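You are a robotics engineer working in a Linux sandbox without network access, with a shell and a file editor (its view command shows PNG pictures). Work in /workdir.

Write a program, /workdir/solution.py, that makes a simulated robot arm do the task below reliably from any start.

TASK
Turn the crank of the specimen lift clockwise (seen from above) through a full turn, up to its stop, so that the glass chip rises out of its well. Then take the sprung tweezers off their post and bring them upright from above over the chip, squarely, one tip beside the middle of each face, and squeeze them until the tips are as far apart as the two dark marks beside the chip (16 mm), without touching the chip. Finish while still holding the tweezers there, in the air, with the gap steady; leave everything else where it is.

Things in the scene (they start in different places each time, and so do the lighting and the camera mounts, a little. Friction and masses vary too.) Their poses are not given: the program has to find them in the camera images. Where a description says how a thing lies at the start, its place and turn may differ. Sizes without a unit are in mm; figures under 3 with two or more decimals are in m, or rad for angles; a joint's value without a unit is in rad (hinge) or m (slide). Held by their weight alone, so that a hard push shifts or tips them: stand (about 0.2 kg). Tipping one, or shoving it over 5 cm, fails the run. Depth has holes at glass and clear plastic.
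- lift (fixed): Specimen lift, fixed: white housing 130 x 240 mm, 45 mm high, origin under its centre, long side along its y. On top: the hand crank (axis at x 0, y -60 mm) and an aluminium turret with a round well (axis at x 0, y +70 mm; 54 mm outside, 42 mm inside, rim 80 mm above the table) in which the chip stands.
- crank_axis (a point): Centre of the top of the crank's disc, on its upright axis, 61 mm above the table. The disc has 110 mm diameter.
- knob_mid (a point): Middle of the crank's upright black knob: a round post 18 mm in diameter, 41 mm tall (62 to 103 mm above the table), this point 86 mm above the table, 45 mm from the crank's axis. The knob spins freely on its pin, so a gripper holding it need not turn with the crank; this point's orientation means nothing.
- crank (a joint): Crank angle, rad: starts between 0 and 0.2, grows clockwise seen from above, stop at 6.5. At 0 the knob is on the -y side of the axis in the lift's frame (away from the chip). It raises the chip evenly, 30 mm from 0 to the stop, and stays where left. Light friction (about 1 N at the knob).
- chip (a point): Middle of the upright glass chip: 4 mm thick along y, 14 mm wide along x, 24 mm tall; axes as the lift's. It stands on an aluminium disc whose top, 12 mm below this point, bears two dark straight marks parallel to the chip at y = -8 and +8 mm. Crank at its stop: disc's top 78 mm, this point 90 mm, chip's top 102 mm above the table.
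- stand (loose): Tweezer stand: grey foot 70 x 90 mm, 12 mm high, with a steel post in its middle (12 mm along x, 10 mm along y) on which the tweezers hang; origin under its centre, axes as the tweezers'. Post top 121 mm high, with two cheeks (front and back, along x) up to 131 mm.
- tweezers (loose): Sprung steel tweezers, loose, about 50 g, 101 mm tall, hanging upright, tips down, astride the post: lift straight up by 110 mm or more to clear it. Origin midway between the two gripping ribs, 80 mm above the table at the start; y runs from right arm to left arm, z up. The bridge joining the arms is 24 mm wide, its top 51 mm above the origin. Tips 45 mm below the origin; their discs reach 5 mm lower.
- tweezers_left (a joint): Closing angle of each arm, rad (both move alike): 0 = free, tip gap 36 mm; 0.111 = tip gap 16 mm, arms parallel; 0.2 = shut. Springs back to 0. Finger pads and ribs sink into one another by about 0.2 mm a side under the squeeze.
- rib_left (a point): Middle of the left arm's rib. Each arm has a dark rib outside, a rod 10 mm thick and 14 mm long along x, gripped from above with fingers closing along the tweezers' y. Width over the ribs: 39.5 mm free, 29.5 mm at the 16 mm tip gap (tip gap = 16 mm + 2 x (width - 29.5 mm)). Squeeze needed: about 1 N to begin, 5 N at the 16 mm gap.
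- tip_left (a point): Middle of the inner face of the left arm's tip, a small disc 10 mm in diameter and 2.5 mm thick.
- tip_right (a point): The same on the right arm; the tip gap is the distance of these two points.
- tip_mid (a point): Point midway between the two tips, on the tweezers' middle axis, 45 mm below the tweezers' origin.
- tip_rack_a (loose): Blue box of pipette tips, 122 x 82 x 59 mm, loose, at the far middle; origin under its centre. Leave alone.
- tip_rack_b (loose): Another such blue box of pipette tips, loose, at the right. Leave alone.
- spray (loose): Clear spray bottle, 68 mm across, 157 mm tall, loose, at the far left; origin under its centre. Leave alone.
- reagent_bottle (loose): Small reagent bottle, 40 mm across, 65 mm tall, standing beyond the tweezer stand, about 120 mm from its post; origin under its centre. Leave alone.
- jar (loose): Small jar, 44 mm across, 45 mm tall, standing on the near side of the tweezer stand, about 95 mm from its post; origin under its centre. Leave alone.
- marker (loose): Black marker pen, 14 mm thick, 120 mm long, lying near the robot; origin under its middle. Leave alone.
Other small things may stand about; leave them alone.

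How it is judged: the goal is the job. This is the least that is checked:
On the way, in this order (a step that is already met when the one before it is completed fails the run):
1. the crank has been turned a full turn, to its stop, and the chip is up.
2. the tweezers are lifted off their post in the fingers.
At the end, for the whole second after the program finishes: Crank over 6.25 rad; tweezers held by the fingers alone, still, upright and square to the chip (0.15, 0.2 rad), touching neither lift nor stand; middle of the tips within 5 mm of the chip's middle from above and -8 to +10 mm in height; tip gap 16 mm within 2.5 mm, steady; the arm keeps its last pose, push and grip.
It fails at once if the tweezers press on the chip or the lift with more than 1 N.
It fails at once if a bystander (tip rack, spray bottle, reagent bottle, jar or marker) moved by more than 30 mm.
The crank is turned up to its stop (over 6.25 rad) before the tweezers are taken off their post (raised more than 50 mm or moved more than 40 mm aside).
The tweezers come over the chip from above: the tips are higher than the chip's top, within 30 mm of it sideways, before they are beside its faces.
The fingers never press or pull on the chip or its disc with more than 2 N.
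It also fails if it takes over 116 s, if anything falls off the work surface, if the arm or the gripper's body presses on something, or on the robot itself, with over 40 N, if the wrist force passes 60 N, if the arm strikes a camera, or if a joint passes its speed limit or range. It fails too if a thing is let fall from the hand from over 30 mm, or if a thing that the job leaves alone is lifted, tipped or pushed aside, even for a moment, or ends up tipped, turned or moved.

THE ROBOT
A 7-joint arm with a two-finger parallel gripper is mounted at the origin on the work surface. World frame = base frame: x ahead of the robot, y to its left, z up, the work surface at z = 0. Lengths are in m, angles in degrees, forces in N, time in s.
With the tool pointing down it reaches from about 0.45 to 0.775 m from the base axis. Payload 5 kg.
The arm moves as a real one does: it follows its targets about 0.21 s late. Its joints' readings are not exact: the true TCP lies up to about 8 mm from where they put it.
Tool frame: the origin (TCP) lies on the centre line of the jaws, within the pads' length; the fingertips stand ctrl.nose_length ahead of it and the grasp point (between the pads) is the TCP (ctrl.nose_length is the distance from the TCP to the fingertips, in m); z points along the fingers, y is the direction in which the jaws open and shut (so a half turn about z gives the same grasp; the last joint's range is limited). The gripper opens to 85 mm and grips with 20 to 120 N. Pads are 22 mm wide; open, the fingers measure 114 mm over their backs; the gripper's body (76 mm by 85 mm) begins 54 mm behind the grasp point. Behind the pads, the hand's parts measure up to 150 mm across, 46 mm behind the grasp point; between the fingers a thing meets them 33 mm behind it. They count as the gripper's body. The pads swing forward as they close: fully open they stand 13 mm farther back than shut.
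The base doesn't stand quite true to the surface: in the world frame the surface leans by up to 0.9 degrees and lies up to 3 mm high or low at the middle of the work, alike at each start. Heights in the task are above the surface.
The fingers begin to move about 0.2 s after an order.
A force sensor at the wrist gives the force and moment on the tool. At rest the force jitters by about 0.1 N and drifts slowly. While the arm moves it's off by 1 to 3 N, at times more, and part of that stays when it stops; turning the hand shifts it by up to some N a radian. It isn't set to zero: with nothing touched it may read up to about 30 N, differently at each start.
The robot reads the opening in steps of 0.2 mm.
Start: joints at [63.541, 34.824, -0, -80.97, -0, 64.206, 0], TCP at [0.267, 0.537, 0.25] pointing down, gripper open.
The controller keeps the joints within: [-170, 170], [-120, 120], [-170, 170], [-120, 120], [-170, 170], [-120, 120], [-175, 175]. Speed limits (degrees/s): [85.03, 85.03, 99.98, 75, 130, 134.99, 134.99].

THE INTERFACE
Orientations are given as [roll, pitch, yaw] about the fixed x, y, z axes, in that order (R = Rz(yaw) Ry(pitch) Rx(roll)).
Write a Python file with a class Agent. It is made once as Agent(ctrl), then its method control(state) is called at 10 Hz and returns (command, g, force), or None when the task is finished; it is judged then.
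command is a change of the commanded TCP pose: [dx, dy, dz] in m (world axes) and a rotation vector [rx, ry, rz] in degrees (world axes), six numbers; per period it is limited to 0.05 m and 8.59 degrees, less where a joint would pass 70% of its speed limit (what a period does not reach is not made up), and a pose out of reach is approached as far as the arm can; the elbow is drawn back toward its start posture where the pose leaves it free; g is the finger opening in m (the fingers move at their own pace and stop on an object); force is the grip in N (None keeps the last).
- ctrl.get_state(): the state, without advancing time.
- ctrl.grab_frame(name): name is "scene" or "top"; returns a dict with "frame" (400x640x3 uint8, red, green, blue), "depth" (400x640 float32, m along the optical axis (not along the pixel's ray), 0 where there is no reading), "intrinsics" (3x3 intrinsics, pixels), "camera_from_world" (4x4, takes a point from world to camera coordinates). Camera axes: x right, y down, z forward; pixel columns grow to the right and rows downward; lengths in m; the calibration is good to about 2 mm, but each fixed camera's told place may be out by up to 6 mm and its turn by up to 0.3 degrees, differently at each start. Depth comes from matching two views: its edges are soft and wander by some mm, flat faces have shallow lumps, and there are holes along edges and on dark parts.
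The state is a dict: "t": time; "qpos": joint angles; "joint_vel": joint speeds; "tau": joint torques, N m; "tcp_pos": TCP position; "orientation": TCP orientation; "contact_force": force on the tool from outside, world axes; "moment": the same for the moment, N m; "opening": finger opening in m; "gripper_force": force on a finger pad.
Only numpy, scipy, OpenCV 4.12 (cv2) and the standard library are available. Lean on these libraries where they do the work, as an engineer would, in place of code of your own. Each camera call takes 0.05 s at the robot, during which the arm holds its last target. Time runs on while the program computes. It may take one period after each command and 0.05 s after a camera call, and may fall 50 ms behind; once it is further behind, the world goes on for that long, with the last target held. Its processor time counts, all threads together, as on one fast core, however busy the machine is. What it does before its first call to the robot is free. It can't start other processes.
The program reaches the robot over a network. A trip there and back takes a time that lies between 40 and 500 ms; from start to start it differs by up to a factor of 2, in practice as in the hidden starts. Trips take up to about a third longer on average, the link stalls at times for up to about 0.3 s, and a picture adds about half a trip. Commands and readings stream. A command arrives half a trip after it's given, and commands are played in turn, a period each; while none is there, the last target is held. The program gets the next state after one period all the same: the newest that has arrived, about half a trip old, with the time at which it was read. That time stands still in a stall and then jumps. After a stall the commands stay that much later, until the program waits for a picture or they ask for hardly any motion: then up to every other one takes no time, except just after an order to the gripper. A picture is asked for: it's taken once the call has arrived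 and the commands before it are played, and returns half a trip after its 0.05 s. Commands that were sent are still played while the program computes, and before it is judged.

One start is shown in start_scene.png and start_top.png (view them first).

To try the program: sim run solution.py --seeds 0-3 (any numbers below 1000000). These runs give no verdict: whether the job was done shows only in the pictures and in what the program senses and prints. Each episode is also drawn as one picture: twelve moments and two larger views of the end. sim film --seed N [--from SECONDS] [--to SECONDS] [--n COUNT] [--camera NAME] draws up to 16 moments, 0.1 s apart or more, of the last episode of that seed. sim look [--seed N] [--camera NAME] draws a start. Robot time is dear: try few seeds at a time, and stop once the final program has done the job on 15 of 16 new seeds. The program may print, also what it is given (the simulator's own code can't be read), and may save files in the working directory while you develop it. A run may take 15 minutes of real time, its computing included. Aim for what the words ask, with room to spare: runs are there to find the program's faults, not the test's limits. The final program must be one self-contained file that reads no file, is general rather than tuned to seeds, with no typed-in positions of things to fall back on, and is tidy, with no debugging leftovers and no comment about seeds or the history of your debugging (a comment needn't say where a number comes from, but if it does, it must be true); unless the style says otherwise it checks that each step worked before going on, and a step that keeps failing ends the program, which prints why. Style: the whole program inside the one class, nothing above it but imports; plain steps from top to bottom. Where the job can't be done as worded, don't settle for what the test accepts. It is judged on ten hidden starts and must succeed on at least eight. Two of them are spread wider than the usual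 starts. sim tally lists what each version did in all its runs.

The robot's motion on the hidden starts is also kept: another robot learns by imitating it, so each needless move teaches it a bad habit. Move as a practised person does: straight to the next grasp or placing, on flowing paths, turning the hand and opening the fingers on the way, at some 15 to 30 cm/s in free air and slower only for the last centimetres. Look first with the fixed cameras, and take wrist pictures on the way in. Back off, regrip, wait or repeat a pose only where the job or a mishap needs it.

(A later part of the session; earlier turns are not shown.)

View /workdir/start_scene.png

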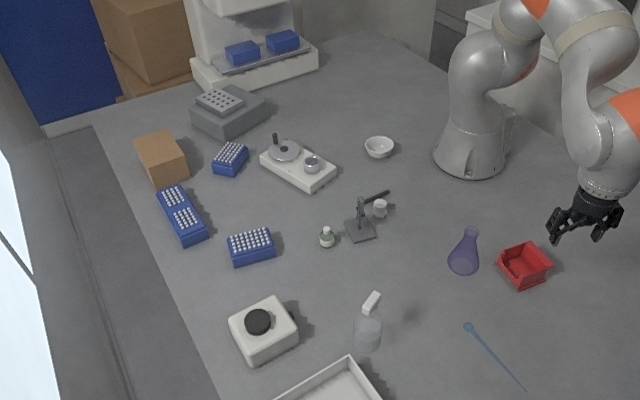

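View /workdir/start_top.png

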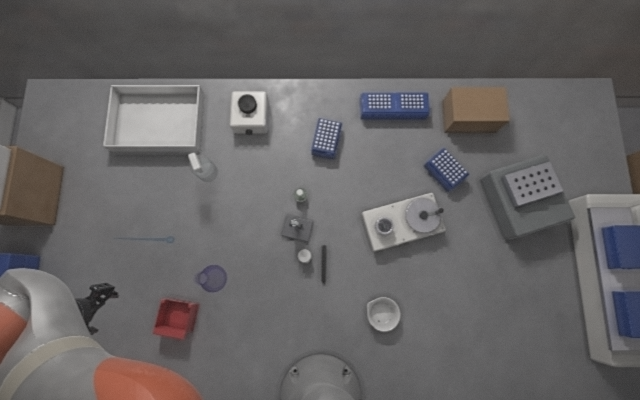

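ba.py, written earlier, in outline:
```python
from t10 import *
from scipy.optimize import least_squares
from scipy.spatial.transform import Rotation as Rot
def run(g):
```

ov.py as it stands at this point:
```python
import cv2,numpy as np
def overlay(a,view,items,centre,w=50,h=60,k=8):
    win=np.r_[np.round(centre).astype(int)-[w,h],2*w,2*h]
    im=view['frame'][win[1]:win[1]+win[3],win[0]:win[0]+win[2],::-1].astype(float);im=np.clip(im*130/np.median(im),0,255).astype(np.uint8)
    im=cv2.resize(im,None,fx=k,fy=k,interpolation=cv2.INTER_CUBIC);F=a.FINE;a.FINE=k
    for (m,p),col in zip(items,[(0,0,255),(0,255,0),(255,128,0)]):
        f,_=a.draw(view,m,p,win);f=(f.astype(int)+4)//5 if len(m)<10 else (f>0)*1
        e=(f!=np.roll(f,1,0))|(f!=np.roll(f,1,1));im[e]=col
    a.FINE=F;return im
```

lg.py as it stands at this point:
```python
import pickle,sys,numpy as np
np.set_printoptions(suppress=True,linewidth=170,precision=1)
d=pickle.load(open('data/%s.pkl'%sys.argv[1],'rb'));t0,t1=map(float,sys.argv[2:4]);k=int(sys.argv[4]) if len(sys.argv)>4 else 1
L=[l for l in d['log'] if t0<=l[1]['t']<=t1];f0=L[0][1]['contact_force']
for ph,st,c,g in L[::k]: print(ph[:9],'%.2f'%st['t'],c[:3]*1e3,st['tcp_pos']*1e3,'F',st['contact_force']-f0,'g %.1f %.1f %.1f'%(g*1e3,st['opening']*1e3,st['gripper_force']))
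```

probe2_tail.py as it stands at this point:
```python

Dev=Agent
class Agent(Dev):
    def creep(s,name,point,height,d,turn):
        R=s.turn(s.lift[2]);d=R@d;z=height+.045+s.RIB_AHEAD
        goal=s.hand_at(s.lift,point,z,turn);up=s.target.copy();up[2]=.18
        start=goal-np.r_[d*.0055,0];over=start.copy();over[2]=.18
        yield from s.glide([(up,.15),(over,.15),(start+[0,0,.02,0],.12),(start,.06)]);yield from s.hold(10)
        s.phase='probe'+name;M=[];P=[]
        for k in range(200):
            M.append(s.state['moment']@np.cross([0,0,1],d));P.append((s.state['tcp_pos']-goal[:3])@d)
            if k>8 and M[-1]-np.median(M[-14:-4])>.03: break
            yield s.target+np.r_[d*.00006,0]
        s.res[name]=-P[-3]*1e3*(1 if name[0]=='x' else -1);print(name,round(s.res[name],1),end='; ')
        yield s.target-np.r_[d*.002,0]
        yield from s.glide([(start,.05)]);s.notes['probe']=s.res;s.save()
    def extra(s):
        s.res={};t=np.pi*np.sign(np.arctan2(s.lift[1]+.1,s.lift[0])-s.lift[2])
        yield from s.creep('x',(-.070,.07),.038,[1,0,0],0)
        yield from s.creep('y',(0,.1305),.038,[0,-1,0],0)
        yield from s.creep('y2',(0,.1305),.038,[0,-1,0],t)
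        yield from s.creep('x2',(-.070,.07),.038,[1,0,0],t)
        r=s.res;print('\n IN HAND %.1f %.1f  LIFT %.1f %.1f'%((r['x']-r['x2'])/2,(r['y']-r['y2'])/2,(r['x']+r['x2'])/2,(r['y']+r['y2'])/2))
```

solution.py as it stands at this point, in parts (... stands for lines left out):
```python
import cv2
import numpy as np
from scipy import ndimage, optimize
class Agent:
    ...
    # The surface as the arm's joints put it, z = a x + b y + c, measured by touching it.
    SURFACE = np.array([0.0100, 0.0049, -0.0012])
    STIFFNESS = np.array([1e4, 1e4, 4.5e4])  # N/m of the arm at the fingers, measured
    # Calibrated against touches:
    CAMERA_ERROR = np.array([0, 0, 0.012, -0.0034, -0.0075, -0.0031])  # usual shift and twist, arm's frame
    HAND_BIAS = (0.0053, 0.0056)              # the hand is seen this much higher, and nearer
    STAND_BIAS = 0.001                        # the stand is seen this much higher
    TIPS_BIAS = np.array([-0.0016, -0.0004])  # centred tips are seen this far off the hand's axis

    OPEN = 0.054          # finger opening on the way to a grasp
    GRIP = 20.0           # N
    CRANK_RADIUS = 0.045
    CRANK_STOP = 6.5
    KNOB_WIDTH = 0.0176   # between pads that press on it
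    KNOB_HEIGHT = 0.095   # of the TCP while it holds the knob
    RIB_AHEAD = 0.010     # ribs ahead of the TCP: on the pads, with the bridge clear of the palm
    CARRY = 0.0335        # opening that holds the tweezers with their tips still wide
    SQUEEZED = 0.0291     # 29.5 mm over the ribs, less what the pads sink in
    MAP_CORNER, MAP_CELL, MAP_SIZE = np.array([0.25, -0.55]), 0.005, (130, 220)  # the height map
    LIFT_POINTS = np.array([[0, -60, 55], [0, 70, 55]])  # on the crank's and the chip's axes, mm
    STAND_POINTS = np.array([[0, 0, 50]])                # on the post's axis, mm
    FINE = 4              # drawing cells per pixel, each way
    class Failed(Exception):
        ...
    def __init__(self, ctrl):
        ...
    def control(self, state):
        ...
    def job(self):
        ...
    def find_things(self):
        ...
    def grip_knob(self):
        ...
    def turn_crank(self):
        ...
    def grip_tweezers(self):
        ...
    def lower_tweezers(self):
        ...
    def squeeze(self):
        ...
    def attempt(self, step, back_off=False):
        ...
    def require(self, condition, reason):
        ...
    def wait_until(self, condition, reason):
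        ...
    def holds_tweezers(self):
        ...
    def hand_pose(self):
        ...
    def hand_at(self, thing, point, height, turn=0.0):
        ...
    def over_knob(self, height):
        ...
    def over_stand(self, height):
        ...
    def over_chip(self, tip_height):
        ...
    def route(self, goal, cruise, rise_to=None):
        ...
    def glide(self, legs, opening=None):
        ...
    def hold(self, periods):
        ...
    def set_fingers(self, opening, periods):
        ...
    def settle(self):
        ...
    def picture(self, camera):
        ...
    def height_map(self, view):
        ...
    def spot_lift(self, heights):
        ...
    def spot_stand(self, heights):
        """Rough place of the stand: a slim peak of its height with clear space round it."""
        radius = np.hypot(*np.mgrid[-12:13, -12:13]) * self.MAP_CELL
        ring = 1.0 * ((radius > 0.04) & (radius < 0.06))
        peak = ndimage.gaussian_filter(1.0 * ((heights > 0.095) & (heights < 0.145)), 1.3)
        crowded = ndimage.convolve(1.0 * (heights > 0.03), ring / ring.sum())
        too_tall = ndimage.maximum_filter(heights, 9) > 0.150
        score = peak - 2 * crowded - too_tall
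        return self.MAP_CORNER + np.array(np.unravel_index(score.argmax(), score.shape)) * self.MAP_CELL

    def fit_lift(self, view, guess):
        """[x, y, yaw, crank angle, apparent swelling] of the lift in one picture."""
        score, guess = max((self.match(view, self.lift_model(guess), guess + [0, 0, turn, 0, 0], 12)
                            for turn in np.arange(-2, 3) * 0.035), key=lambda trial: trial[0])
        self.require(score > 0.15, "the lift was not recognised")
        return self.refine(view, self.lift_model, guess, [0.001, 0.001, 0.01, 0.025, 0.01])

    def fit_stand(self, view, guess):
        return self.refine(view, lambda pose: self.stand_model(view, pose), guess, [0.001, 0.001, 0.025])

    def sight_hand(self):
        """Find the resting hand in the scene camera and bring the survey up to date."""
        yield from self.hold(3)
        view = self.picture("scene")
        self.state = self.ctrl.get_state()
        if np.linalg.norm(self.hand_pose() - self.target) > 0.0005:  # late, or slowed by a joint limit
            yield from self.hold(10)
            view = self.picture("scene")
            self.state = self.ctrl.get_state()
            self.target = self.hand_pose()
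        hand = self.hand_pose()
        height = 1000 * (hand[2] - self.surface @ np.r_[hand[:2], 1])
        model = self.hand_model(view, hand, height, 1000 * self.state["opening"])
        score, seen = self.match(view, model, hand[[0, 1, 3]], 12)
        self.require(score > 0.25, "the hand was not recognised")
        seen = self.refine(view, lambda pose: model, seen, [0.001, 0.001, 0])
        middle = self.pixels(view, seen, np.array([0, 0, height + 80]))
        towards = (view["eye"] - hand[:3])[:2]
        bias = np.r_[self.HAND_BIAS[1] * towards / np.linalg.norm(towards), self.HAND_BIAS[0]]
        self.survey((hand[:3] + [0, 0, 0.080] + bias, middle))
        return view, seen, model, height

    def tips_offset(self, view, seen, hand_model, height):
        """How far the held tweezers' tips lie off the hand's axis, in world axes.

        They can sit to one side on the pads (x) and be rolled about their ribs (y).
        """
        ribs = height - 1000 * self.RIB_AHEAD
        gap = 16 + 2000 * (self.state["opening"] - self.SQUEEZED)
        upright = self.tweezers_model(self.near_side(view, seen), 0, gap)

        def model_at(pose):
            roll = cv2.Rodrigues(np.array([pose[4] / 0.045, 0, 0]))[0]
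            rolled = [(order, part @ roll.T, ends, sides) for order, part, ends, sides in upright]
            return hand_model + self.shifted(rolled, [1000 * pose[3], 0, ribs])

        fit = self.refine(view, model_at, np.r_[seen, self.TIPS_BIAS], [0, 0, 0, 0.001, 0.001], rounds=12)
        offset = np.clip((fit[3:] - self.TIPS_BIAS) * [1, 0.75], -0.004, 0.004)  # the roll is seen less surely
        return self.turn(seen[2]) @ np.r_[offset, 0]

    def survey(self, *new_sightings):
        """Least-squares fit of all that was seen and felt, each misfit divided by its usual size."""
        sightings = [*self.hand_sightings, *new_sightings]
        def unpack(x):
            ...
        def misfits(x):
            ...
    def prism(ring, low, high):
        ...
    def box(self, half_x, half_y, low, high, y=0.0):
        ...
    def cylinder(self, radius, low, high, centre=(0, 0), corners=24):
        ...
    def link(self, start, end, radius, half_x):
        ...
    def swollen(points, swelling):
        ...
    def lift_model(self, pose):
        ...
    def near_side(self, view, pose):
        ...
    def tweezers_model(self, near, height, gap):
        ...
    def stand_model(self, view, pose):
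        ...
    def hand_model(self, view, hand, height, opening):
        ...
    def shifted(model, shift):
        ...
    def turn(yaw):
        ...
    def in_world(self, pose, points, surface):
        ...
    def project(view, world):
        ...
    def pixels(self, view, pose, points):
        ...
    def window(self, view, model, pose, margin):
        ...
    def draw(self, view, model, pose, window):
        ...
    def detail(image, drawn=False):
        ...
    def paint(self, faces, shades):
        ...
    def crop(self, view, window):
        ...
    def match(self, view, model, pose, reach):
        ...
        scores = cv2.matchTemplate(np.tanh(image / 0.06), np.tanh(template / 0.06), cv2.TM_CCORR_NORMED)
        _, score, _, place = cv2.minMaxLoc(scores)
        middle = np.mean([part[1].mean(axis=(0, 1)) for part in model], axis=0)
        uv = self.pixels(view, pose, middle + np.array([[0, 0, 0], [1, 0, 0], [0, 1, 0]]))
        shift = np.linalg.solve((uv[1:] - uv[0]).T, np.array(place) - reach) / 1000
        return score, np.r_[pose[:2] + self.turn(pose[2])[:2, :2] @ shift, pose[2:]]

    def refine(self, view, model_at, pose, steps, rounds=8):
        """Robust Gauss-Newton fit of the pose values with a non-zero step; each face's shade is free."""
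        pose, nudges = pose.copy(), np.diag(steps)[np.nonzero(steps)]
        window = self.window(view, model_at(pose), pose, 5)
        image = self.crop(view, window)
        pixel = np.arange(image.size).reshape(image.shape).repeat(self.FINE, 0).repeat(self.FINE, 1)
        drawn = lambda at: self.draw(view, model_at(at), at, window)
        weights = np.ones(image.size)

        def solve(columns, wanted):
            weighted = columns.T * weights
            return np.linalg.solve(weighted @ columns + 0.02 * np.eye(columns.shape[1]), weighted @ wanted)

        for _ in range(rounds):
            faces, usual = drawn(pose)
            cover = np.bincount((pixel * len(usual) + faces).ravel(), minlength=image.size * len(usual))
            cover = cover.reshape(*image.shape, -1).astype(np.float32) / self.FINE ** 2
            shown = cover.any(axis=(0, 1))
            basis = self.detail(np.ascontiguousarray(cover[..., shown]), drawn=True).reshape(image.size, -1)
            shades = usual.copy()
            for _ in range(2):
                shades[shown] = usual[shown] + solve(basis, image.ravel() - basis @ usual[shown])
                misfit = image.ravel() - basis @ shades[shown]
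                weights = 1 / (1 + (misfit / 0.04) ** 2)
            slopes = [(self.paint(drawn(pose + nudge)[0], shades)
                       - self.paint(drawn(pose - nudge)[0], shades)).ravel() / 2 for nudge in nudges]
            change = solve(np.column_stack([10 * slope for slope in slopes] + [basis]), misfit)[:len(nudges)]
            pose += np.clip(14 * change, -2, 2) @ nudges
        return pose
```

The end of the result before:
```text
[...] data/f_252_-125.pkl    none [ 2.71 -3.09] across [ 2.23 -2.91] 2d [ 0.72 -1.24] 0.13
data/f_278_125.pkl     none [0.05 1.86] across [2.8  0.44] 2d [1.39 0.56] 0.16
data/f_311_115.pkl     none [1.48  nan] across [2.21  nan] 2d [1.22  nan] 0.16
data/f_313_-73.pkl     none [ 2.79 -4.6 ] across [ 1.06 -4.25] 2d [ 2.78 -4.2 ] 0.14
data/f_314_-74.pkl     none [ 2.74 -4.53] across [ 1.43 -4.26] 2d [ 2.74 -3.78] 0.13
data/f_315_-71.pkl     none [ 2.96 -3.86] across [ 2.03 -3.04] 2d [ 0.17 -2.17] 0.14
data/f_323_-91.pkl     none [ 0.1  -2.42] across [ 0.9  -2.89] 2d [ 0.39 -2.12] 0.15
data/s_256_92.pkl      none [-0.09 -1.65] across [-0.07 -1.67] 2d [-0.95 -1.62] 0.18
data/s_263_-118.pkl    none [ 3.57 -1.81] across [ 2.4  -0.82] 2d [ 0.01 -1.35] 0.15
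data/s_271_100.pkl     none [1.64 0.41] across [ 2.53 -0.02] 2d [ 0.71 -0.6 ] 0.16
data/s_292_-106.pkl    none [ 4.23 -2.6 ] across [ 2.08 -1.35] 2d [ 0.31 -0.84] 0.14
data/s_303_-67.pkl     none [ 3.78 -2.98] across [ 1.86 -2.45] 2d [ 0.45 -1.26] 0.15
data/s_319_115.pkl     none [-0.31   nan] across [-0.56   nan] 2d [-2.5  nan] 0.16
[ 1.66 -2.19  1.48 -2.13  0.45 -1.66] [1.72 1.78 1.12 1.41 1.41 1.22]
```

```bash
cd /workdir; cat > ro3.py <<'E'
from ba import *
from ov import *
import solution,inspect,textwrap
src=textwrap.dedent(inspect.getsource(Agent.refine)).replace("    return pose","    self.c=np.log1p((misfit/.04)**2).sum()-np.log1p((image/.04)**2).sum();self.p=pose;self.m=model_at\n    return pose")
ns=dict(vars(solution));exec(src,ns);Agent.refine=ns['refine'];I=[]
for k in('f_314_-74','s_319_115','f_278_125','f_220_-118'):
    d=pickle.load(open('data/%s.pkl'%k,'rb'));c=C({p[1]:p[2] for p in d['pics'][:2]},d['pics'][0][3]);a=Agent(c);run(a.find_things())
    for ph,cam,f,st,cmd in d['pics'][2:5]:
        c.fr={'scene':f};c.st=a.state=st;a.target=cmd.copy();s=run(a.sight_hand())
    a.tips_offset(*s);m=a.m;cen=a.pixels(s[0],s[1],np.array([0,0,s[3]-25.]));I+=[overlay(a,s[0],[],cen,18,22,11),overlay(a,s[0],[(m(a.p),s[1])],cen,18,22,11)];print(k)
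    for x in(-3.6,-1.6,.4):
        print([((a.refine(s[0],m,np.r_[s[1],x/1e3,y/1e3],[0,0,0,.001,.001],12)[3:]*1e3).round(1).tolist(),round(float(a.c))) for y in(-3,0,3)])
cv2.imwrite('a.png',np.vstack([np.hstack(I[0::2]),np.hstack(I[1::2])]))
E
OMP_NUM_THREADS=1 python3 ro3.py
```

View /workdir/a.png

```text
f_314_-74
[([-3.2, -0.0], -1286), ([-3.2, 0.1], -1286), ([-4.1, 2.4], -1278)]
[([-1.3, -1.3], -1289), ([-1.5, -1.4], -1291), ([-2.2, 1.6], -1273)]
[([0.9, -4.8], -1320), ([0.9, -4.8], -1309), ([0.9, -5.0], -1299)]
s_319_115
[([0.6, 1.0], -1864), ([0.4, 0.7], -1854), ([0.4, 2.3], -1790)]
[([0.6, 1.1], -1859), ([0.6, 1.1], -1852), ([0.6, 1.1], -1849)]
[([0.6, 1.1], -1860), ([0.6, 1.1], -1853), ([0.6, 1.1], -1848)]
f_278_125
[([-3.0, 1.2], -1730), ([-3.0, 1.2], -1731), ([-2.9, 1.4], -1737)]
[([-3.0, 1.2], -1730), ([-2.9, 1.3], -1737), ([-2.9, 1.4], -1737)]
[([-3.0, 1.2], -1731), ([-2.9, 1.4], -1737), ([-2.9, 1.4], -1737)]
f_220_-118
[([-1.4, -0.7], -2009), ([-1.4, -0.7], -2009), ([-1.6, -1.1], -2009)]
[([-1.4, -0.7], -2009), ([-1.4, -0.7], -2009), ([-1.4, -0.6], -2009)]
[([-1.4, -0.7], -2009), ([-1.4, -0.6], -2009), ([-1.4, -0.6], -1996)]
```

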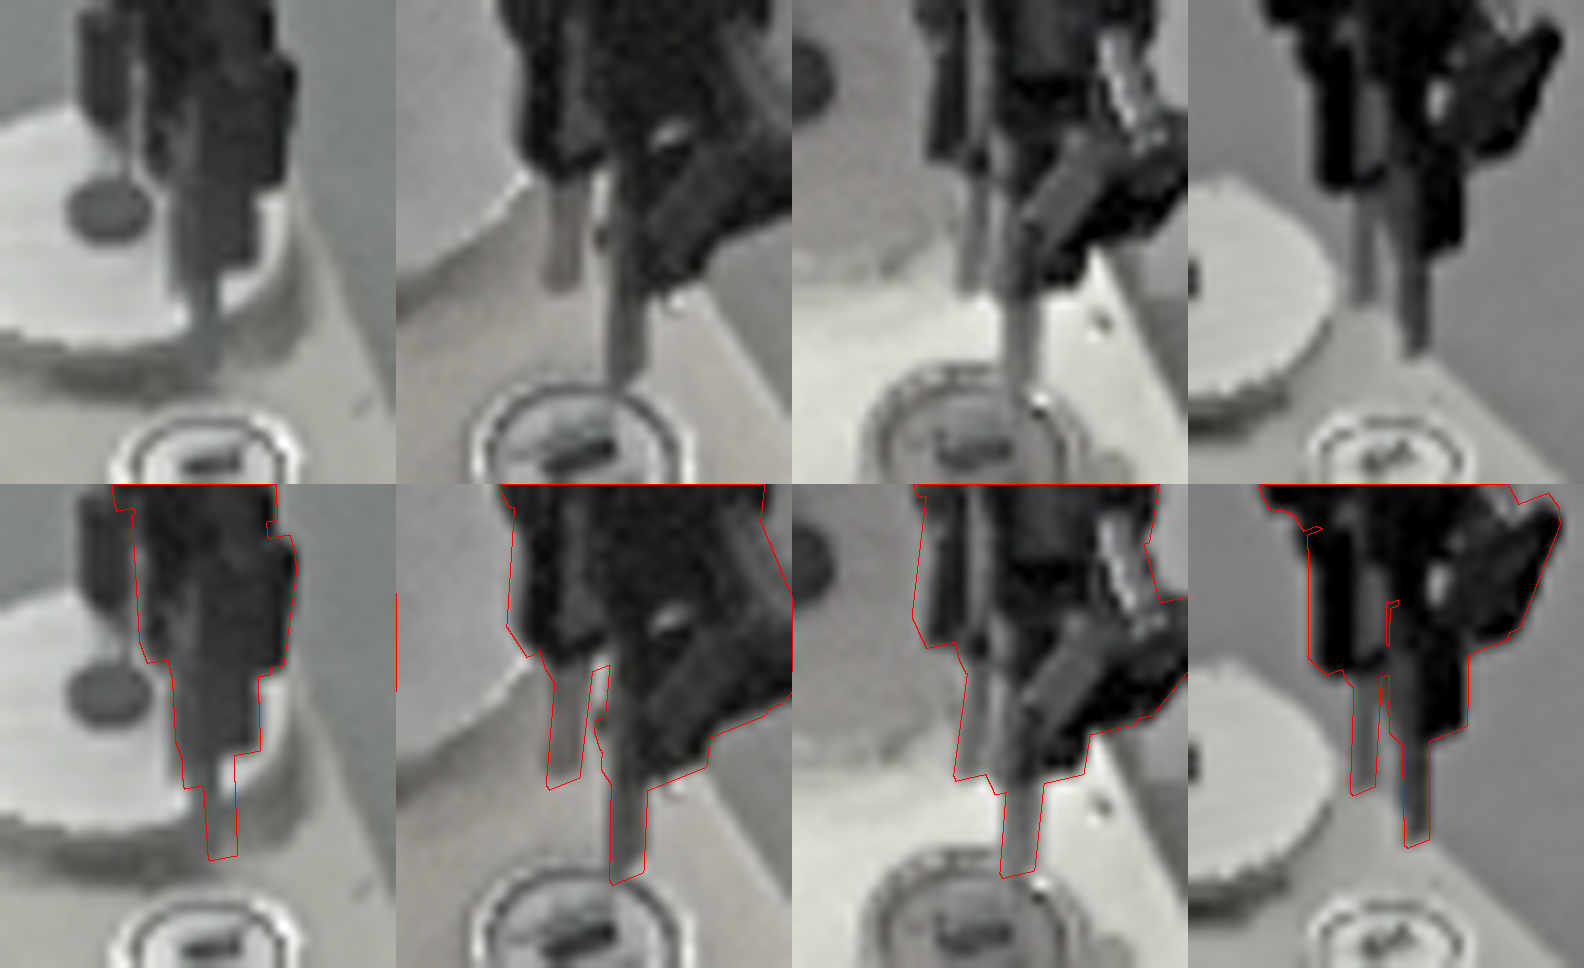

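```bash
cd /workdir; python3 - <<'E'
s=open('solution.py').read()
def rep(a,b):
    global s
    assert a in s,a
    s=s.replace(a,b)
rep('''        fit = self.refine(view, model_at, np.r_[seen, self.TIPS_BIAS], [0, 0, 0, 0.001, 0.001], rounds=12)
''','''        _, fit = min((self.refine(view, model_at, np.r_[seen, self.TIPS_BIAS + [x, 0]], [0, 0, 0, 0.001, 0.001])
                      for x in (-0.002, 0, 0.002)), key=lambda trial: trial[0])
''')
rep("pose, steps, rounds=8):","pose, steps):");rep("range(rounds)","range(10)")
rep('''"""Robust Gauss-Newton fit of the pose values with a non-zero step; each face's shade is free."""''','''"""Robust Gauss-Newton fit of the pose values with a non-zero step; the misfit and the pose.

        The shade of each face is fitted too, so that the lighting does not matter.
        """''')
rep('''@ nudges
        return pose''','''@ nudges
        return np.mean(np.log(weights * (1 + (image.ravel() / 0.04) ** 2))) * -1, pose''')
rep("np.mean(np.log(weights * (1 + (image.ravel() / 0.04) ** 2))) * -1, pose","-np.log(weights * (1 + (image.ravel() / 0.04) ** 2)).sum(), pose")
rep("0.025, 0.01])","0.025, 0.01])[1]");rep("[0.001, 0.001, 0.025])","[0.001, 0.001, 0.025])[1]");rep("seen = self.refine(view, lambda","_, seen = self.refine(view, lambda")
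rep("[-0.0016, -0.0004])  # centred tips are seen this far off the hand's axis","[-0.0016, 0.0005])   # tips that need no correction are seen this far off")
rep('''        return -np.log(weights * (1 + (image.ravel() / 0.04) ** 2)).sum(), pose''','''        robust = lambda error: np.log1p((error / 0.04) ** 2).sum()
        return robust(misfit) - robust(image), pose''')
open('solution.py','w').write(s)
s=open('probe2_tail.py').read()
s=s.replace("goal=s.hand_at(s.lift,point,z,turn)","goal=s.hand_at(s.lift,point,z,turn)-np.r_[s.off,0]");s=s[:s.index("        yield from s.creep('y2'")]
open('probe3_tail.py','w').write(s)
E
OMP_NUM_THREADS=1 sed 's/o1=.*;*(prev.*$/o1=o2/' ro2.py > ro4.py; OMP_NUM_THREADS=1 python3 ro4.py | sed 's/across.*2d//'
cat > fault_tail.py <<'E'

Dev=Agent
class Agent(Dev):
    n1=n2=0
    def over_knob(s,h):
        p=Dev.over_knob(s,h)
        if h<.1 and not s.n1: s.n1=1;p[:3]+=s.turn(p[3])[:,0]*.028
        return p
    def over_stand(s,h):
        p=Dev.over_stand(s,h)
        if h<.1 and not s.n2: s.n2=1;p[:3]+=s.turn(p[3])[:,0]*.035
        return p
E
cat solution.py dev_tail.py probe3_tail.py > probe.py; cat solution.py dev_tail.py fault_tail.py > m1.py; sim run probe.py --seeds 24-27 | grep -v drawn; sim run m1.py --seeds 28 | grep -v drawn
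```

```text
data/f_220_-118.pkl    none [-1.84 -2.39]  [-1.7  -1.17] 0.34
data/f_234_106.pkl     none [ 1.01 -0.84]  [ 1.3  -0.17] 0.35
data/f_252_-125.pkl    none [ 2.83 -3.11]  [ 0.82 -0.68] 0.31
data/f_278_125.pkl     none [-0.    1.86]  [1.3  1.22] 0.33
data/f_311_115.pkl     none [1.45  nan]  [0.77  nan] 0.34
data/f_313_-73.pkl     none [ 2.78 -4.6 ]  [ 0.25 -0.92] 0.32
data/f_314_-74.pkl     none [ 2.73 -4.52]  [ 0.12 -0.53] 0.35
data/f_315_-71.pkl     none [ 2.76 -3.8 ]  [-0.03 -1.44] 0.36
data/f_323_-91.pkl     none [ 0.22 -2.43]  [ 0.35 -1.91] 0.36
data/s_256_92.pkl      none [-0.11 -1.65]  [-0.98 -1.  ] 0.4
data/s_263_-118.pkl    none [ 3.4  -1.79]  [-0.07 -0.52] 0.32
data/s_271_100.pkl     none [1.54 0.41]  [0.61 0.07] 0.37
data/s_292_-106.pkl    none [ 4.2  -2.61]  [ 0.19 -0.15] 0.34
data/s_303_-67.pkl     none [ 3.83 -2.98]  [ 0.51 -0.56] 0.33
data/s_319_115.pkl     none [-0.29   nan]  [-2.44   nan] 0.39
[ 1.63 -2.19  0.07 -0.59  0.07 -0.59] [1.71 1.78 1.01 0.74 1.01 0.74]
seed 24: ran (62.33 s, 1.65 s of it while the program computed)
  peaks (forces smoothed over 0.04 s; joint_speed as a share of its limit): {'wrist_N': 17.03, 'joint_speed': 0.4}
  printed:
    Done: the chip is up and the tweezers are held round it.
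    f_236_-51 [ 0.48 -0.12  0.  ] [ 0.63  0.09 -0.62] moves ['9.4', '2.0', '0.5', '0.1'] rise -0.3 hand [0.1 0.3 0. ] t 31.7 0.02916 4.98
    x -1.5; y -0.0; 
seed 25: ran (64.63 s, 1.68 s of it while the program computed)
  peaks (forces smoothed over 0.04 s; joint_speed as a share of its limit): {'wrist_N': 25.09, 'joint_speed': 0.4}
  printed:
    Done: the chip is up and the tweezers are held round it.
    f_293_78 [ 0.6   0.16 -0.1 ] [ 0.6  -0.33  0.2 ] moves ['9.0', '0.1', '0.5', '0.2'] rise -0.1 hand [0.3 0.2 0. ] t 34.4 0.02916 5.0
    x -0.9; y -1.7; 
seed 26: ran (61.5 s, 1.67 s of it while the program computed)
  peaks (forces smoothed over 0.04 s; joint_speed as a share of its limit): {'wrist_N': 23.56, 'joint_speed': 0.32}
  printed:
    Done: the chip is up and the tweezers are held round it.
    f_221_110 [0.45 0.22 0.15] [ 0.57 -0.24 -0.63] moves ['6.8', '1.0', '0.9', '0.6'] rise 0.5 hand [-1.5  1.4  0. ] t 33.4 0.02916 4.98
    x 0.3; y -1.5; 
seed 27: ran (66.11 s, 1.6 s of it while the program computed)
  peaks (forces smoothed over 0.04 s; joint_speed as a share of its limit): {'wrist_N': 21.87, 'joint_speed': 0.41}
  printed:
    Done: the chip is up and the tweezers are held round it.
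    f_311_-110 [ 0.62 -0.22 -0.13] [ 0.45  0.27 -0.01] moves ['3.5', '1.8', '0.3', '0.1'] rise -0.4 hand [ 0.9 -0.9  0. ] t 35.8 0.02916 4.98
    x -0.9; y -1.5; 
4 run
seed 28: ran (52.38 s, 2.04 s of it while the program computed)
  peaks (forces smoothed over 0.04 s; joint_speed as a share of its limit): {'wrist_N': 21.11, 'joint_speed': 0.41}
  printed:
    Trying again: the knob is not between the pads
    Trying again: the tweezers are not between the pads
    Done: the chip is up and the tweezers are held round it.
    f_305_101 [ 0.62  0.2  -0.33] [ 0.54 -0.3   0.6 ] moves ['6.3', '0.7', '0.8', '0.4', '0.1', '0.0'] rise -0.1 hand [-2.6 -3.3  0. ] t 49.9 0.02916 4.99
1 run
```

```bash
cd /workdir; cat > ro3.py <<'E'
from ba import *
from ov import *
import sys
R0=Agent.refine
def rf(s,v,m,p,st):
    r=R0(s,v,m,p,st);s.all.append((r[0],r[1],m));return r
Agent.refine=rf;Agent.all=[];I=[]
for k,idx in(('f_305_101',-2),('f_305_101',-1),('f_221_110',-2),('f_311_-110',-2)):
    d=pickle.load(open('data/%s.pkl'%k,'rb'));c=C({p[1]:p[2] for p in d['pics'][:2]},d['pics'][0][3]);a=Agent(c);run(a.find_things())
    ph,cam,f,st,cmd=d['pics'][idx];c.fr={'scene':f};c.st=a.state=st;a.target=cmd.copy();s=run(a.sight_hand());a.all=[]
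    a.tips_offset(*s);print(k,[(round(float(c)),(p[3:]*1e3).round(1)) for c,p,m in a.all]);_,p,m=min(a.all,key=lambda t:t[0])
    cen=a.pixels(s[0],s[1],np.array([0,0,s[3]-30.]));I+=[overlay(a,s[0],[],cen,18,22,11),overlay(a,s[0],[(m(p),s[1])],cen,18,22,11)]
cv2.imwrite('a.png',np.vstack([np.hstack(I[0::2]),np.hstack(I[1::2])]))
E
OMP_NUM_THREADS=1 python3 ro3.py; python3 - <<'E'
import pickle,numpy as np
from solution import Agent
d=pickle.load(open('data/f_305_101.pkl','rb'));L=d['log'];R=Agent.turn(d['notes']['stand'][2])
i=next(i for i in range(len(L)) if L[i][1]['t']>35 and 0<L[i][1]['gripper_force']<5 and L[i][1]['opening']>.03)
M=np.array([l[1]['moment']@R for l in L[i-8:i+8]]);print(((M-M[:3].mean(0))[:,0]*1e3).round())
E
```

View /workdir/a.png

```text
f_305_101 [(-1101, array([-3. , -5.2])), (-1091, array([-2.4, -2.8])), (-1093, array([-2.8, -4.6]))]
f_305_101 [(-1230, array([ 0.3, -2. ])), (-1246, array([ 1.4, -1.5])), (-1241, array([1.2, 0.6]))]
f_221_110 [(-1923, array([-2.9,  2.6])), (-1925, array([-2.7,  2.5])), (-1915, array([-2.7,  2.5]))]
f_311_-110 [(-1196, array([-1.3, -0.6])), (-1195, array([-1.1, -0.1])), (-1197, array([-0.5, -0.4]))]
[ -2.  -7.   9.  11.  17.  14.  11.   9.  15.   4.  -9. -43. -39. -40.
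 -35. -35.]
```

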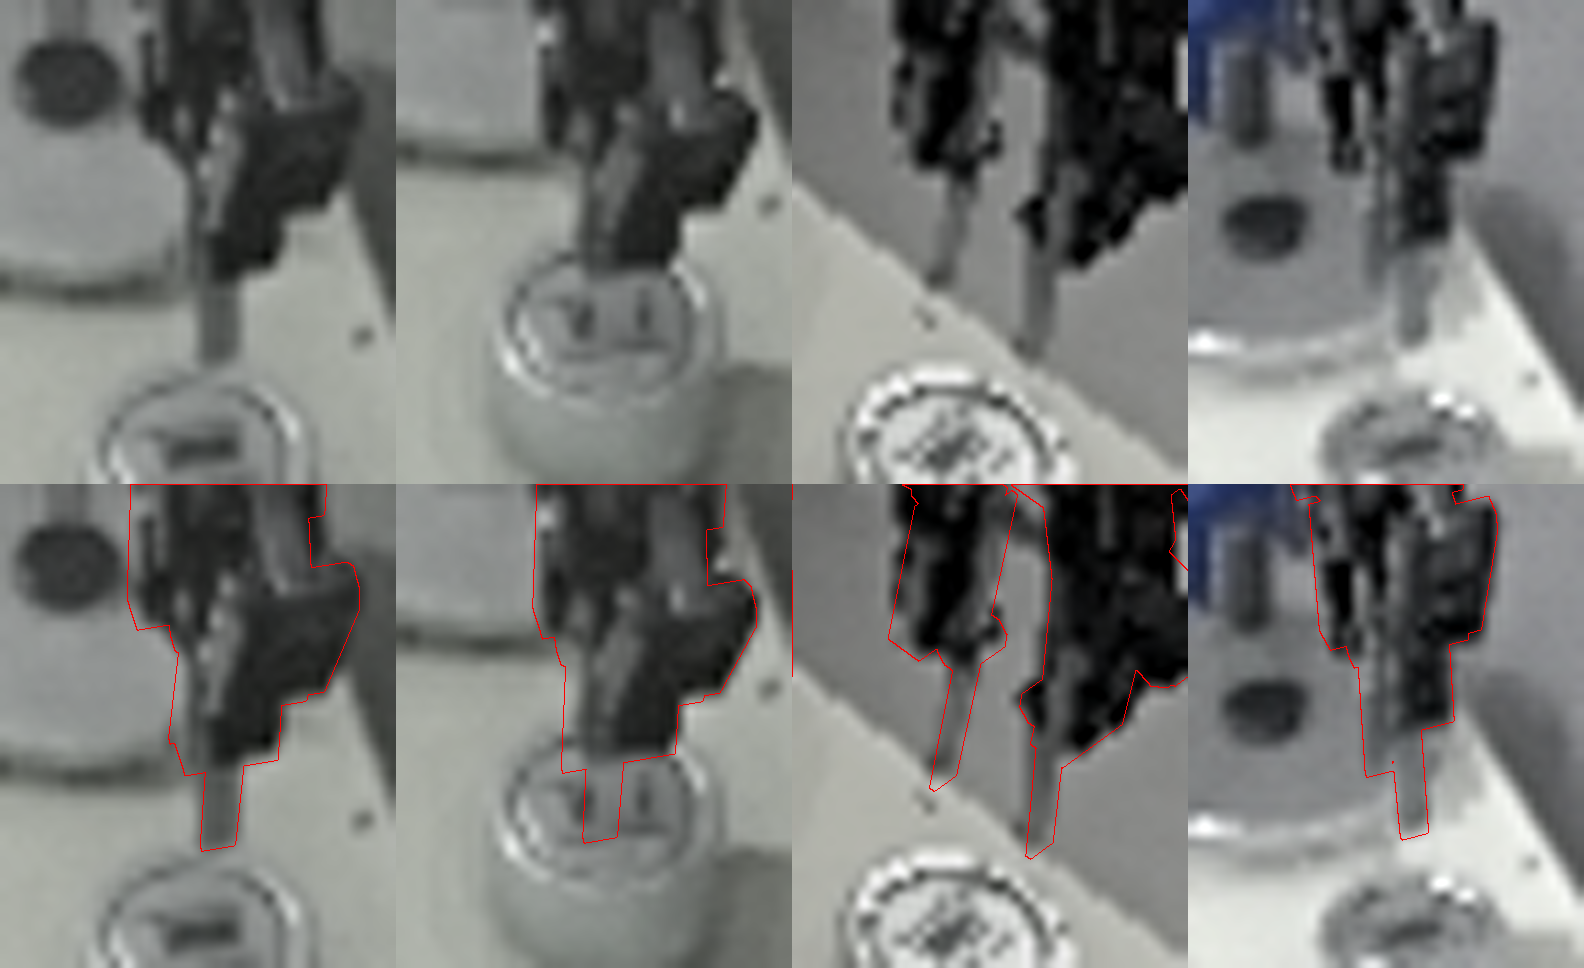

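```bash
cd /workdir; cat solution.py dev_tail.py fault_tail.py > m1.py; sed 's/^Dev=Agent/Dev2=Agent/; s/Agent(Dev)/Agent(Dev2)/; s/(0,.1305)/(-.03,.1305)/' probe3_tail.py >> m1.py; sim run m1.py --seeds 28 | grep -v drawn; sed -n 1,260p solution.py
```

```text
seed 28: ran (81.09 s, 2.04 s of it while the program computed)
  peaks (forces smoothed over 0.04 s; joint_speed as a share of its limit): {'wrist_N': 21.11, 'joint_speed': 0.43}
  printed:
    Trying again: the knob is not between the pads
    Trying again: the tweezers are not between the pads
    Done: the chip is up and the tweezers are held round it.
    f_305_101 [ 0.62  0.2  -0.33] [ 0.54 -0.3   0.6 ] moves ['6.3', '0.7', '0.8', '0.4', '0.1', '0.0'] rise -0.1 hand [-2.6 -3.3  0. ] t 49.9 0.02916 4.99
    x 1.1; y 0.9; 
1 run
import cv2
import numpy as np
from scipy import ndimage, optimize


class Agent:
    """Cranks the chip up, then holds the tweezers round it at a 16 mm gap.

    The cameras and the arm each err by several mm. The scene camera therefore sights the hand
    as well as the things, and survey() fits the camera and the things into the arm's own frame.
    A pose is [x, y, yaw] for a thing and [x, y, z, yaw] for the hand.
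    Lengths are in m, except in the solid models, which are in mm.
    """

    # The surface as the arm's joints put it, z = a x + b y + c, measured by touching it.
    SURFACE = np.array([0.0100, 0.0049, -0.0012])
    STIFFNESS = np.array([1e4, 1e4, 4.5e4])  # N/m of the arm at the fingers, measured
    # Calibrated against touches:
    CAMERA_ERROR = np.array([0, 0, 0.012, -0.0034, -0.0075, -0.0031])  # usual shift and twist, arm's frame
    HAND_BIAS = (0.0053, 0.0056)              # the hand is seen this much higher, and nearer
    STAND_BIAS = 0.001                        # the stand is seen this much higher
    TIPS_BIAS = np.array([-0.0016, 0.0005])   # tips that need no correction are seen this far off

    OPEN = 0.054          # finger opening on the way to a grasp
    GRIP = 20.0           # N
    CRANK_RADIUS = 0.045
    CRANK_STOP = 6.5
    KNOB_WIDTH = 0.0176   # between pads that press on it
    KNOB_HEIGHT = 0.095   # of the TCP while it holds the knob
    RIB_AHEAD = 0.010     # ribs ahead of the TCP: on the pads, with the bridge clear of the palm
    CARRY = 0.0335        # opening that holds the tweezers with their tips still wide
    SQUEEZED = 0.0291     # 29.5 mm over the ribs, less what the pads sink in

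    MAP_CORNER, MAP_CELL, MAP_SIZE = np.array([0.25, -0.55]), 0.005, (130, 220)  # the height map
    LIFT_POINTS = np.array([[0, -60, 55], [0, 70, 55]])  # on the crank's and the chip's axes, mm
    STAND_POINTS = np.array([[0, 0, 50]])                # on the post's axis, mm
    FINE = 4              # drawing cells per pixel, each way

    class Failed(Exception):
        """A step did not work."""

    def __init__(self, ctrl):
        self.ctrl = ctrl
        self.state = ctrl.get_state()
        self.target = self.hand_pose()
        self.opening = self.state["opening"]
        self.surface = self.SURFACE.copy()
        self.surface_doubt = 0.0003
        self.hand_sightings = []  # (point in the arm's frame, pixel)
        self.felt_axis = None     # (point, direction along which it matches the crank's axis)
        self.steps = self.job()

    def control(self, state):
        self.state = state
        try:
            target = next(self.steps)
        except StopIteration:
            return None
        except self.Failed as reason:
            print("Stopped:", reason)
            return None
        change, self.target = target - self.target, target.copy()
        return np.r_[change[:3], 0, 0, np.degrees(change[3])], self.opening, self.GRIP

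    # ------------------------------------------------------------------ the job

    def job(self):
        yield from self.attempt(self.find_things)

        yield from self.glide(self.route(self.over_knob(0.145), 0.215), self.OPEN)
        yield from self.attempt(self.grip_knob, back_off=True)
        yield from self.turn_crank()

        yield from self.glide(self.route(self.over_stand(0.165), 0.185, rise_to=0.150))
        yield from self.attempt(self.grip_tweezers, back_off=True)

        yield from self.glide(self.route(self.over_chip(0.131), 0.215, rise_to=0.240))
        yield from self.attempt(self.lower_tweezers)
        yield from self.squeeze()
        print("Done: the chip is up and the tweezers are held round it.")

    def find_things(self):
        """Find the lift, its crank's angle and the stand in both cameras."""
        top, scene = self.picture("top"), self.picture("scene")
        heights = self.height_map(top)

        lift_top = self.fit_lift(top, np.r_[self.spot_lift(heights), 0.1, 0.0])
        lift = self.fit_lift(scene, lift_top)
        between = np.r_[(lift - lift_top)[:2], 0]
        self.require(abs(lift[2] - lift_top[2]) < 0.04, "the cameras disagree on the lift")

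        spot, trials = self.spot_stand(heights), []
        for yaw in np.radians(np.arange(-90, 90, 6)):
            guess = np.r_[spot, yaw]
            trials.append([self.match(top, self.stand_model(top, guess), guess, 5),
                           self.match(scene, self.stand_model(scene, guess), guess + between, 6)])
        in_top, in_scene = max(trials, key=lambda pair: pair[0][0] + pair[1][0])
        self.require(in_top[0] + in_scene[0] > 0.5, "the tweezer stand was not found")
        stand_top, stand = self.fit_stand(top, in_top[1]), self.fit_stand(scene, in_scene[1])
        apart = stand - stand_top - between
        self.require(np.hypot(*apart[:2]) < 0.018 and abs(apart[2]) < 0.15, "the cameras disagree on the stand")

        self.scene, self.crank = scene, lift[3]
        self.lift_top, self.stand_top = lift_top[:3], np.r_[stand_top[:2], (stand[2] + stand_top[2]) / 2]
        self.lift_pixels = self.pixels(scene, lift, self.swollen(self.LIFT_POINTS, lift[4]))
        self.stand_pixels = self.pixels(scene, stand, self.STAND_POINTS)
        self.survey()
        yield self.target

    def grip_knob(self):
        """Come down over the knob and close on it, slowly, along the crank's radius."""
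        yield from self.sight_hand()
        grasp = self.over_knob(self.KNOB_HEIGHT)
        yield from self.glide([(grasp + [0, 0, 0.030, 0], 0.12), (grasp, 0.10)], 0.034)
        yield from self.set_fingers(0.027, 4)
        yield from self.settle()
        self.no_load = self.state["contact_force"].copy()
        while self.state["gripper_force"] < 2:
            self.require(self.state["opening"] > 0.014, "the knob is not between the pads")
            self.require(self.opening > 0.001, "the fingers do not close")
            self.opening -= 0.0007
            yield self.target

        # If one pad met the knob early, move over to centre it.
        closing = self.turn(grasp[3])[:, 1]
        push = (self.state["contact_force"] - self.no_load) @ closing
        if abs(push) > 2:
            slack = max(self.state["opening"] - self.KNOB_WIDTH, 0) / 2
            yield self.target + np.r_[(np.sign(push) * slack + push / self.STIFFNESS[1]) * closing, 0]
        self.opening = 0.012
        yield from self.wait_until(lambda: self.state["gripper_force"] > 15, "the knob is not held firmly")

    def turn_crank(self):
        """Lead the knob round its circle, yielding to the load, and feel for the stop."""
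        angle, yaw = self.crank, self.target[3]
        outward = lambda a: self.turn(self.lift[2]) @ [-np.sin(a), -np.cos(a), 0]
        spoke = lambda a: self.CRANK_RADIUS * (outward(a) + [0, 0, self.surface[:2] @ outward(a)[:2]])
        centre = self.target[:3] - spoke(angle)

        speed = 0.0  # rad per period
        while True:
            load = self.state["contact_force"] - self.no_load
            left = self.CRANK_STOP - 0.04 - angle
            if left < 0.02 and -load @ outward(angle + np.pi / 2) > 6:
                break
            self.require(np.linalg.norm(load) < 45, "the crank jams")
            self.require(self.state["opening"] > 0.014, "the knob slipped out of the fingers")
            self.require(angle < self.CRANK_STOP + 0.2, "the crank's stop was not felt")
            if left > 0:
                centre += 0.07 * load / self.STIFFNESS
            speed = min(speed + 0.015, 0.13, max(0.005, np.sqrt(0.016 * max(left - 0.01, 0))))
            angle += speed
            widen = 1 + 0.7 * speed ** 2  # the lagging arm cuts inside the circle
            yield np.r_[centre + widen * spoke(angle), yaw]

        # The pads centre the knob only along their closing direction.
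        self.felt_axis = (centre[:2], outward(self.crank)[:2])
        # A large miss means that the surface is not at the height assumed.
        miss = (self.in_world(self.lift, self.LIFT_POINTS[0], self.surface) - centre) @ outward(self.crank)
        self.surface_doubt = 0.0007 if abs(miss) < 0.004 else 0.004
        self.survey()
        self.opening = self.OPEN
        yield from self.hold(3)

    def grip_tweezers(self):
        """Come down astride the tweezers and pinch their ribs lightly."""
        yield from self.sight_hand()
        grasp = self.over_stand(0.080 + self.RIB_AHEAD)
        yield from self.glide([(grasp + [0, 0, 0.055, 0], 0.12), (grasp, 0.12)])
        yield from self.set_fingers(self.CARRY, 8)
        yield from self.wait_until(lambda: self.state["opening"] < self.CARRY + 0.001,
                                   "the fingers did not close on the tweezers")
        self.require(self.holds_tweezers(), "the tweezers are not between the pads")

    def lower_tweezers(self):
        """Line the tips up above the chip and lower them beside its faces."""
        self.require(self.holds_tweezers(), "the tweezers were lost on the way")
        sighting = yield from self.sight_hand()
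        final = self.over_chip(0.091) - np.r_[self.tips_offset(*sighting), 0]
        yield from self.glide([(final + [0, 0, 0.025, 0], 0.05), (final, 0.05)])

    def squeeze(self):
        """Close the tips to the marks and check that they stay there."""
        yield from self.set_fingers(self.SQUEEZED, 6)
        yield from self.settle()
        yield from self.wait_until(lambda: abs(self.state["opening"] - self.SQUEEZED) < 0.0004,
                                   "the tweezers did not close to the marks")
        self.require(self.holds_tweezers(), "the tweezers slipped while squeezed")

    # ------------------------------------------------------------------ checks

    def attempt(self, step, back_off=False):
        """Run a step up to three times, letting go and rising again in between if asked."""
        start = self.target.copy()
        for tries_left in (2, 1, 0):
            try:
                return (yield from step())
            except self.Failed as reason:
                if not tries_left:
                    raise
                print("Trying again:", reason)
            if back_off:
                yield from self.set_fingers(self.OPEN, 6)
                yield from self.glide([(np.r_[self.target[:2], start[2:]], 0.10)])

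    def require(self, condition, reason):
        if not condition:
            raise self.Failed(reason)

    def wait_until(self, condition, reason):
        """Hold still until the condition is met, for 3 s at most."""
        for _ in range(30):
            if condition():
                return
            yield self.target
        raise self.Failed(reason)

    def holds_tweezers(self):
        return 1.0 < self.state["gripper_force"] < 12.0

    # ------------------------------------------------------------------ motion

    def hand_pose(self):
        return np.r_[self.state["tcp_pos"], np.radians(self.state["orientation"][2])]

    def hand_at(self, thing, point, height, turn=0.0):
        """Hand pose over a point in a thing's frame, with the TCP this far above the surface."""
        xy = thing[:2] + self.turn(thing[2])[:2, :2] @ point
        return np.r_[xy, self.surface @ np.r_[xy, 1] + height, thing[2] + turn]

    def over_knob(self, height):
        """The jaws close along the crank's radius."""
        knob = [0, -0.060] - self.CRANK_RADIUS * np.array([np.sin(self.crank), np.cos(self.crank)])
        return self.hand_at(self.lift, knob, height, -self.crank)

    def over_stand(self, height):
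        return self.hand_at(self.stand, (0, 0), height)

    def over_chip(self, tip_height):
        return self.hand_at(self.lift, (0, 0.070), tip_height + 0.045 + self.RIB_AHEAD)

    def route(self, goal, cruise, rise_to=None):
        """Legs (pose, speed) to a goal: straight up if asked, across above everything, down."""
        start, legs = self.target.copy(), []
        if rise_to is not None:
            start[2] = rise_to
            legs.append((start, 0.15))
        length = np.linalg.norm((goal - start)[:2])
        middle, near = (start + goal) / 2, goal + (start - goal) * min(0.3, 0.05 / length)
        middle[:2] *= max(1, 0.46 / np.linalg.norm(middle[:2]))  # stay within the elbow's range
        middle[2], near[2], near[3] = max(middle[2], cruise), cruise, goal[3]
        return legs + [(middle, 0.25), (near, 0.25), (goal, 0.18)]

    def glide(self, legs, opening=None):
        """Follow the legs in one flowing motion, setting the fingers on the way."""
        poses = np.array([self.target] + [pose for pose, _ in legs])
        lengths = np.linalg.norm(np.diff(poses, axis=0) * [1, 1, 1, 0.2], axis=1)
        times = np.r_[0, np.cumsum(lengths / [speed for _, speed in legs])]
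        ticks = np.arange(-0.2, times[-1] + 0.4, 0.1)
        path = np.column_stack([np.interp(ticks, times, column) for column in poses.T])
```

```bash
cd /workdir; python3 - <<'E'
s=open('solution.py').read()
def rep(a,b):
    global s
    assert a in s,a
    s=s.replace(a,b)
i=s.index("        spot, trials = self.spot_stand");j=s.index("        apart = stand")
s=s[:i]+'''        for spot in self.spot_stand(heights):
            trials = [(self.match(top, self.stand_model(top, guess), guess, 5),
                       self.match(scene, self.stand_model(scene, guess), guess + between, 6))
                      for guess in (np.r_[spot, yaw] for yaw in np.radians(np.arange(-90, 90, 6)))]
            in_top, in_scene = max(trials, key=lambda pair: pair[0][0] + pair[1][0])
            if in_top[0] + in_scene[0] > 0.6:
                break
        else:
            raise self.Failed("the tweezer stand was not found")
        stand_top, stand = self.fit_stand(top, in_top[1]), self.fit_stand(scene, in_scene[1])
'''+s[j:]
rep('"""Rough place of the stand: a slim peak of its height with clear space round it."""','"""Likely places of the stand, best first: slim peaks of its height with clear space round them."""')
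rep('''        return self.MAP_CORNER + np.array(np.unravel_index(score.argmax(), score.shape)) * self.MAP_CELL
''','''        cells = np.argwhere((score == ndimage.maximum_filter(score, 15)) & (score > 0.02))
        return self.MAP_CORNER + cells[np.argsort(-score[tuple(cells.T)])[:3]] * self.MAP_CELL
''')
rep("        self.survey()\n        yield self.target\n","        self.survey()\n        yield from self.hold(1)\n")
open('solution.py','w').write(s)
E
cat > mg.py <<'E'
from ba import *
st=pickle.load(open(fs[0],'rb'))['st'];M=Agent.match
def m(s,*a):
    r=M(s,*a);s.sc.append(r[0]);return r
Agent.match=m;out=[]
for fn in fs+sorted(glob.glob('data/f_*')):
    d=pickle.load(open(fn,'rb'));fr={k:d[k][0] for k in('top','scene')} if 'top' in d else {p[1]:p[2] for p in d['pics'][:2]}
    c=C(fr,st);a=Agent(c);a.sc=[];run(a.find_things());sc=np.array(a.sc);row=[sc[:5].max(),sc[5:10].max(),sc[10:].reshape(-1,2).sum(1).max(),len(sc)]
    top,scene=a.picture('top'),a.picture('scene');f=[0]
    for sp in a.spot_stand(a.height_map(top))[1:]:
        f.append(max(sum(M(a,v,a.stand_model(v,g),g,6)[0] for v in(top,scene)) for g in(np.r_[sp,y] for y in np.radians(np.arange(-90,90,6)))))
    h=[1]
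    for ph,cam,f_,s_,cmd in d.get('pics',[])[2:5]:
        c.fr={'scene':f_};c.st=a.state=s_;a.target=cmd.copy();run(a.sight_hand());h.append(a.sc[-1])
    out.append(row+[max(f),min(h)])
out=np.array(out);print(len(out),'lift top, lift scene, stand, n, false stand, hand');print(out.min(0),out.max(0))
E
OMP_NUM_THREADS=1 python3 mg.py
```

```text
32 lift top, lift scene, stand, n, false stand, hand
[ 0.55  0.48  0.86 70.    0.    0.37] [ 0.75  0.68  1.37 70.    1.29  1.  ]
```

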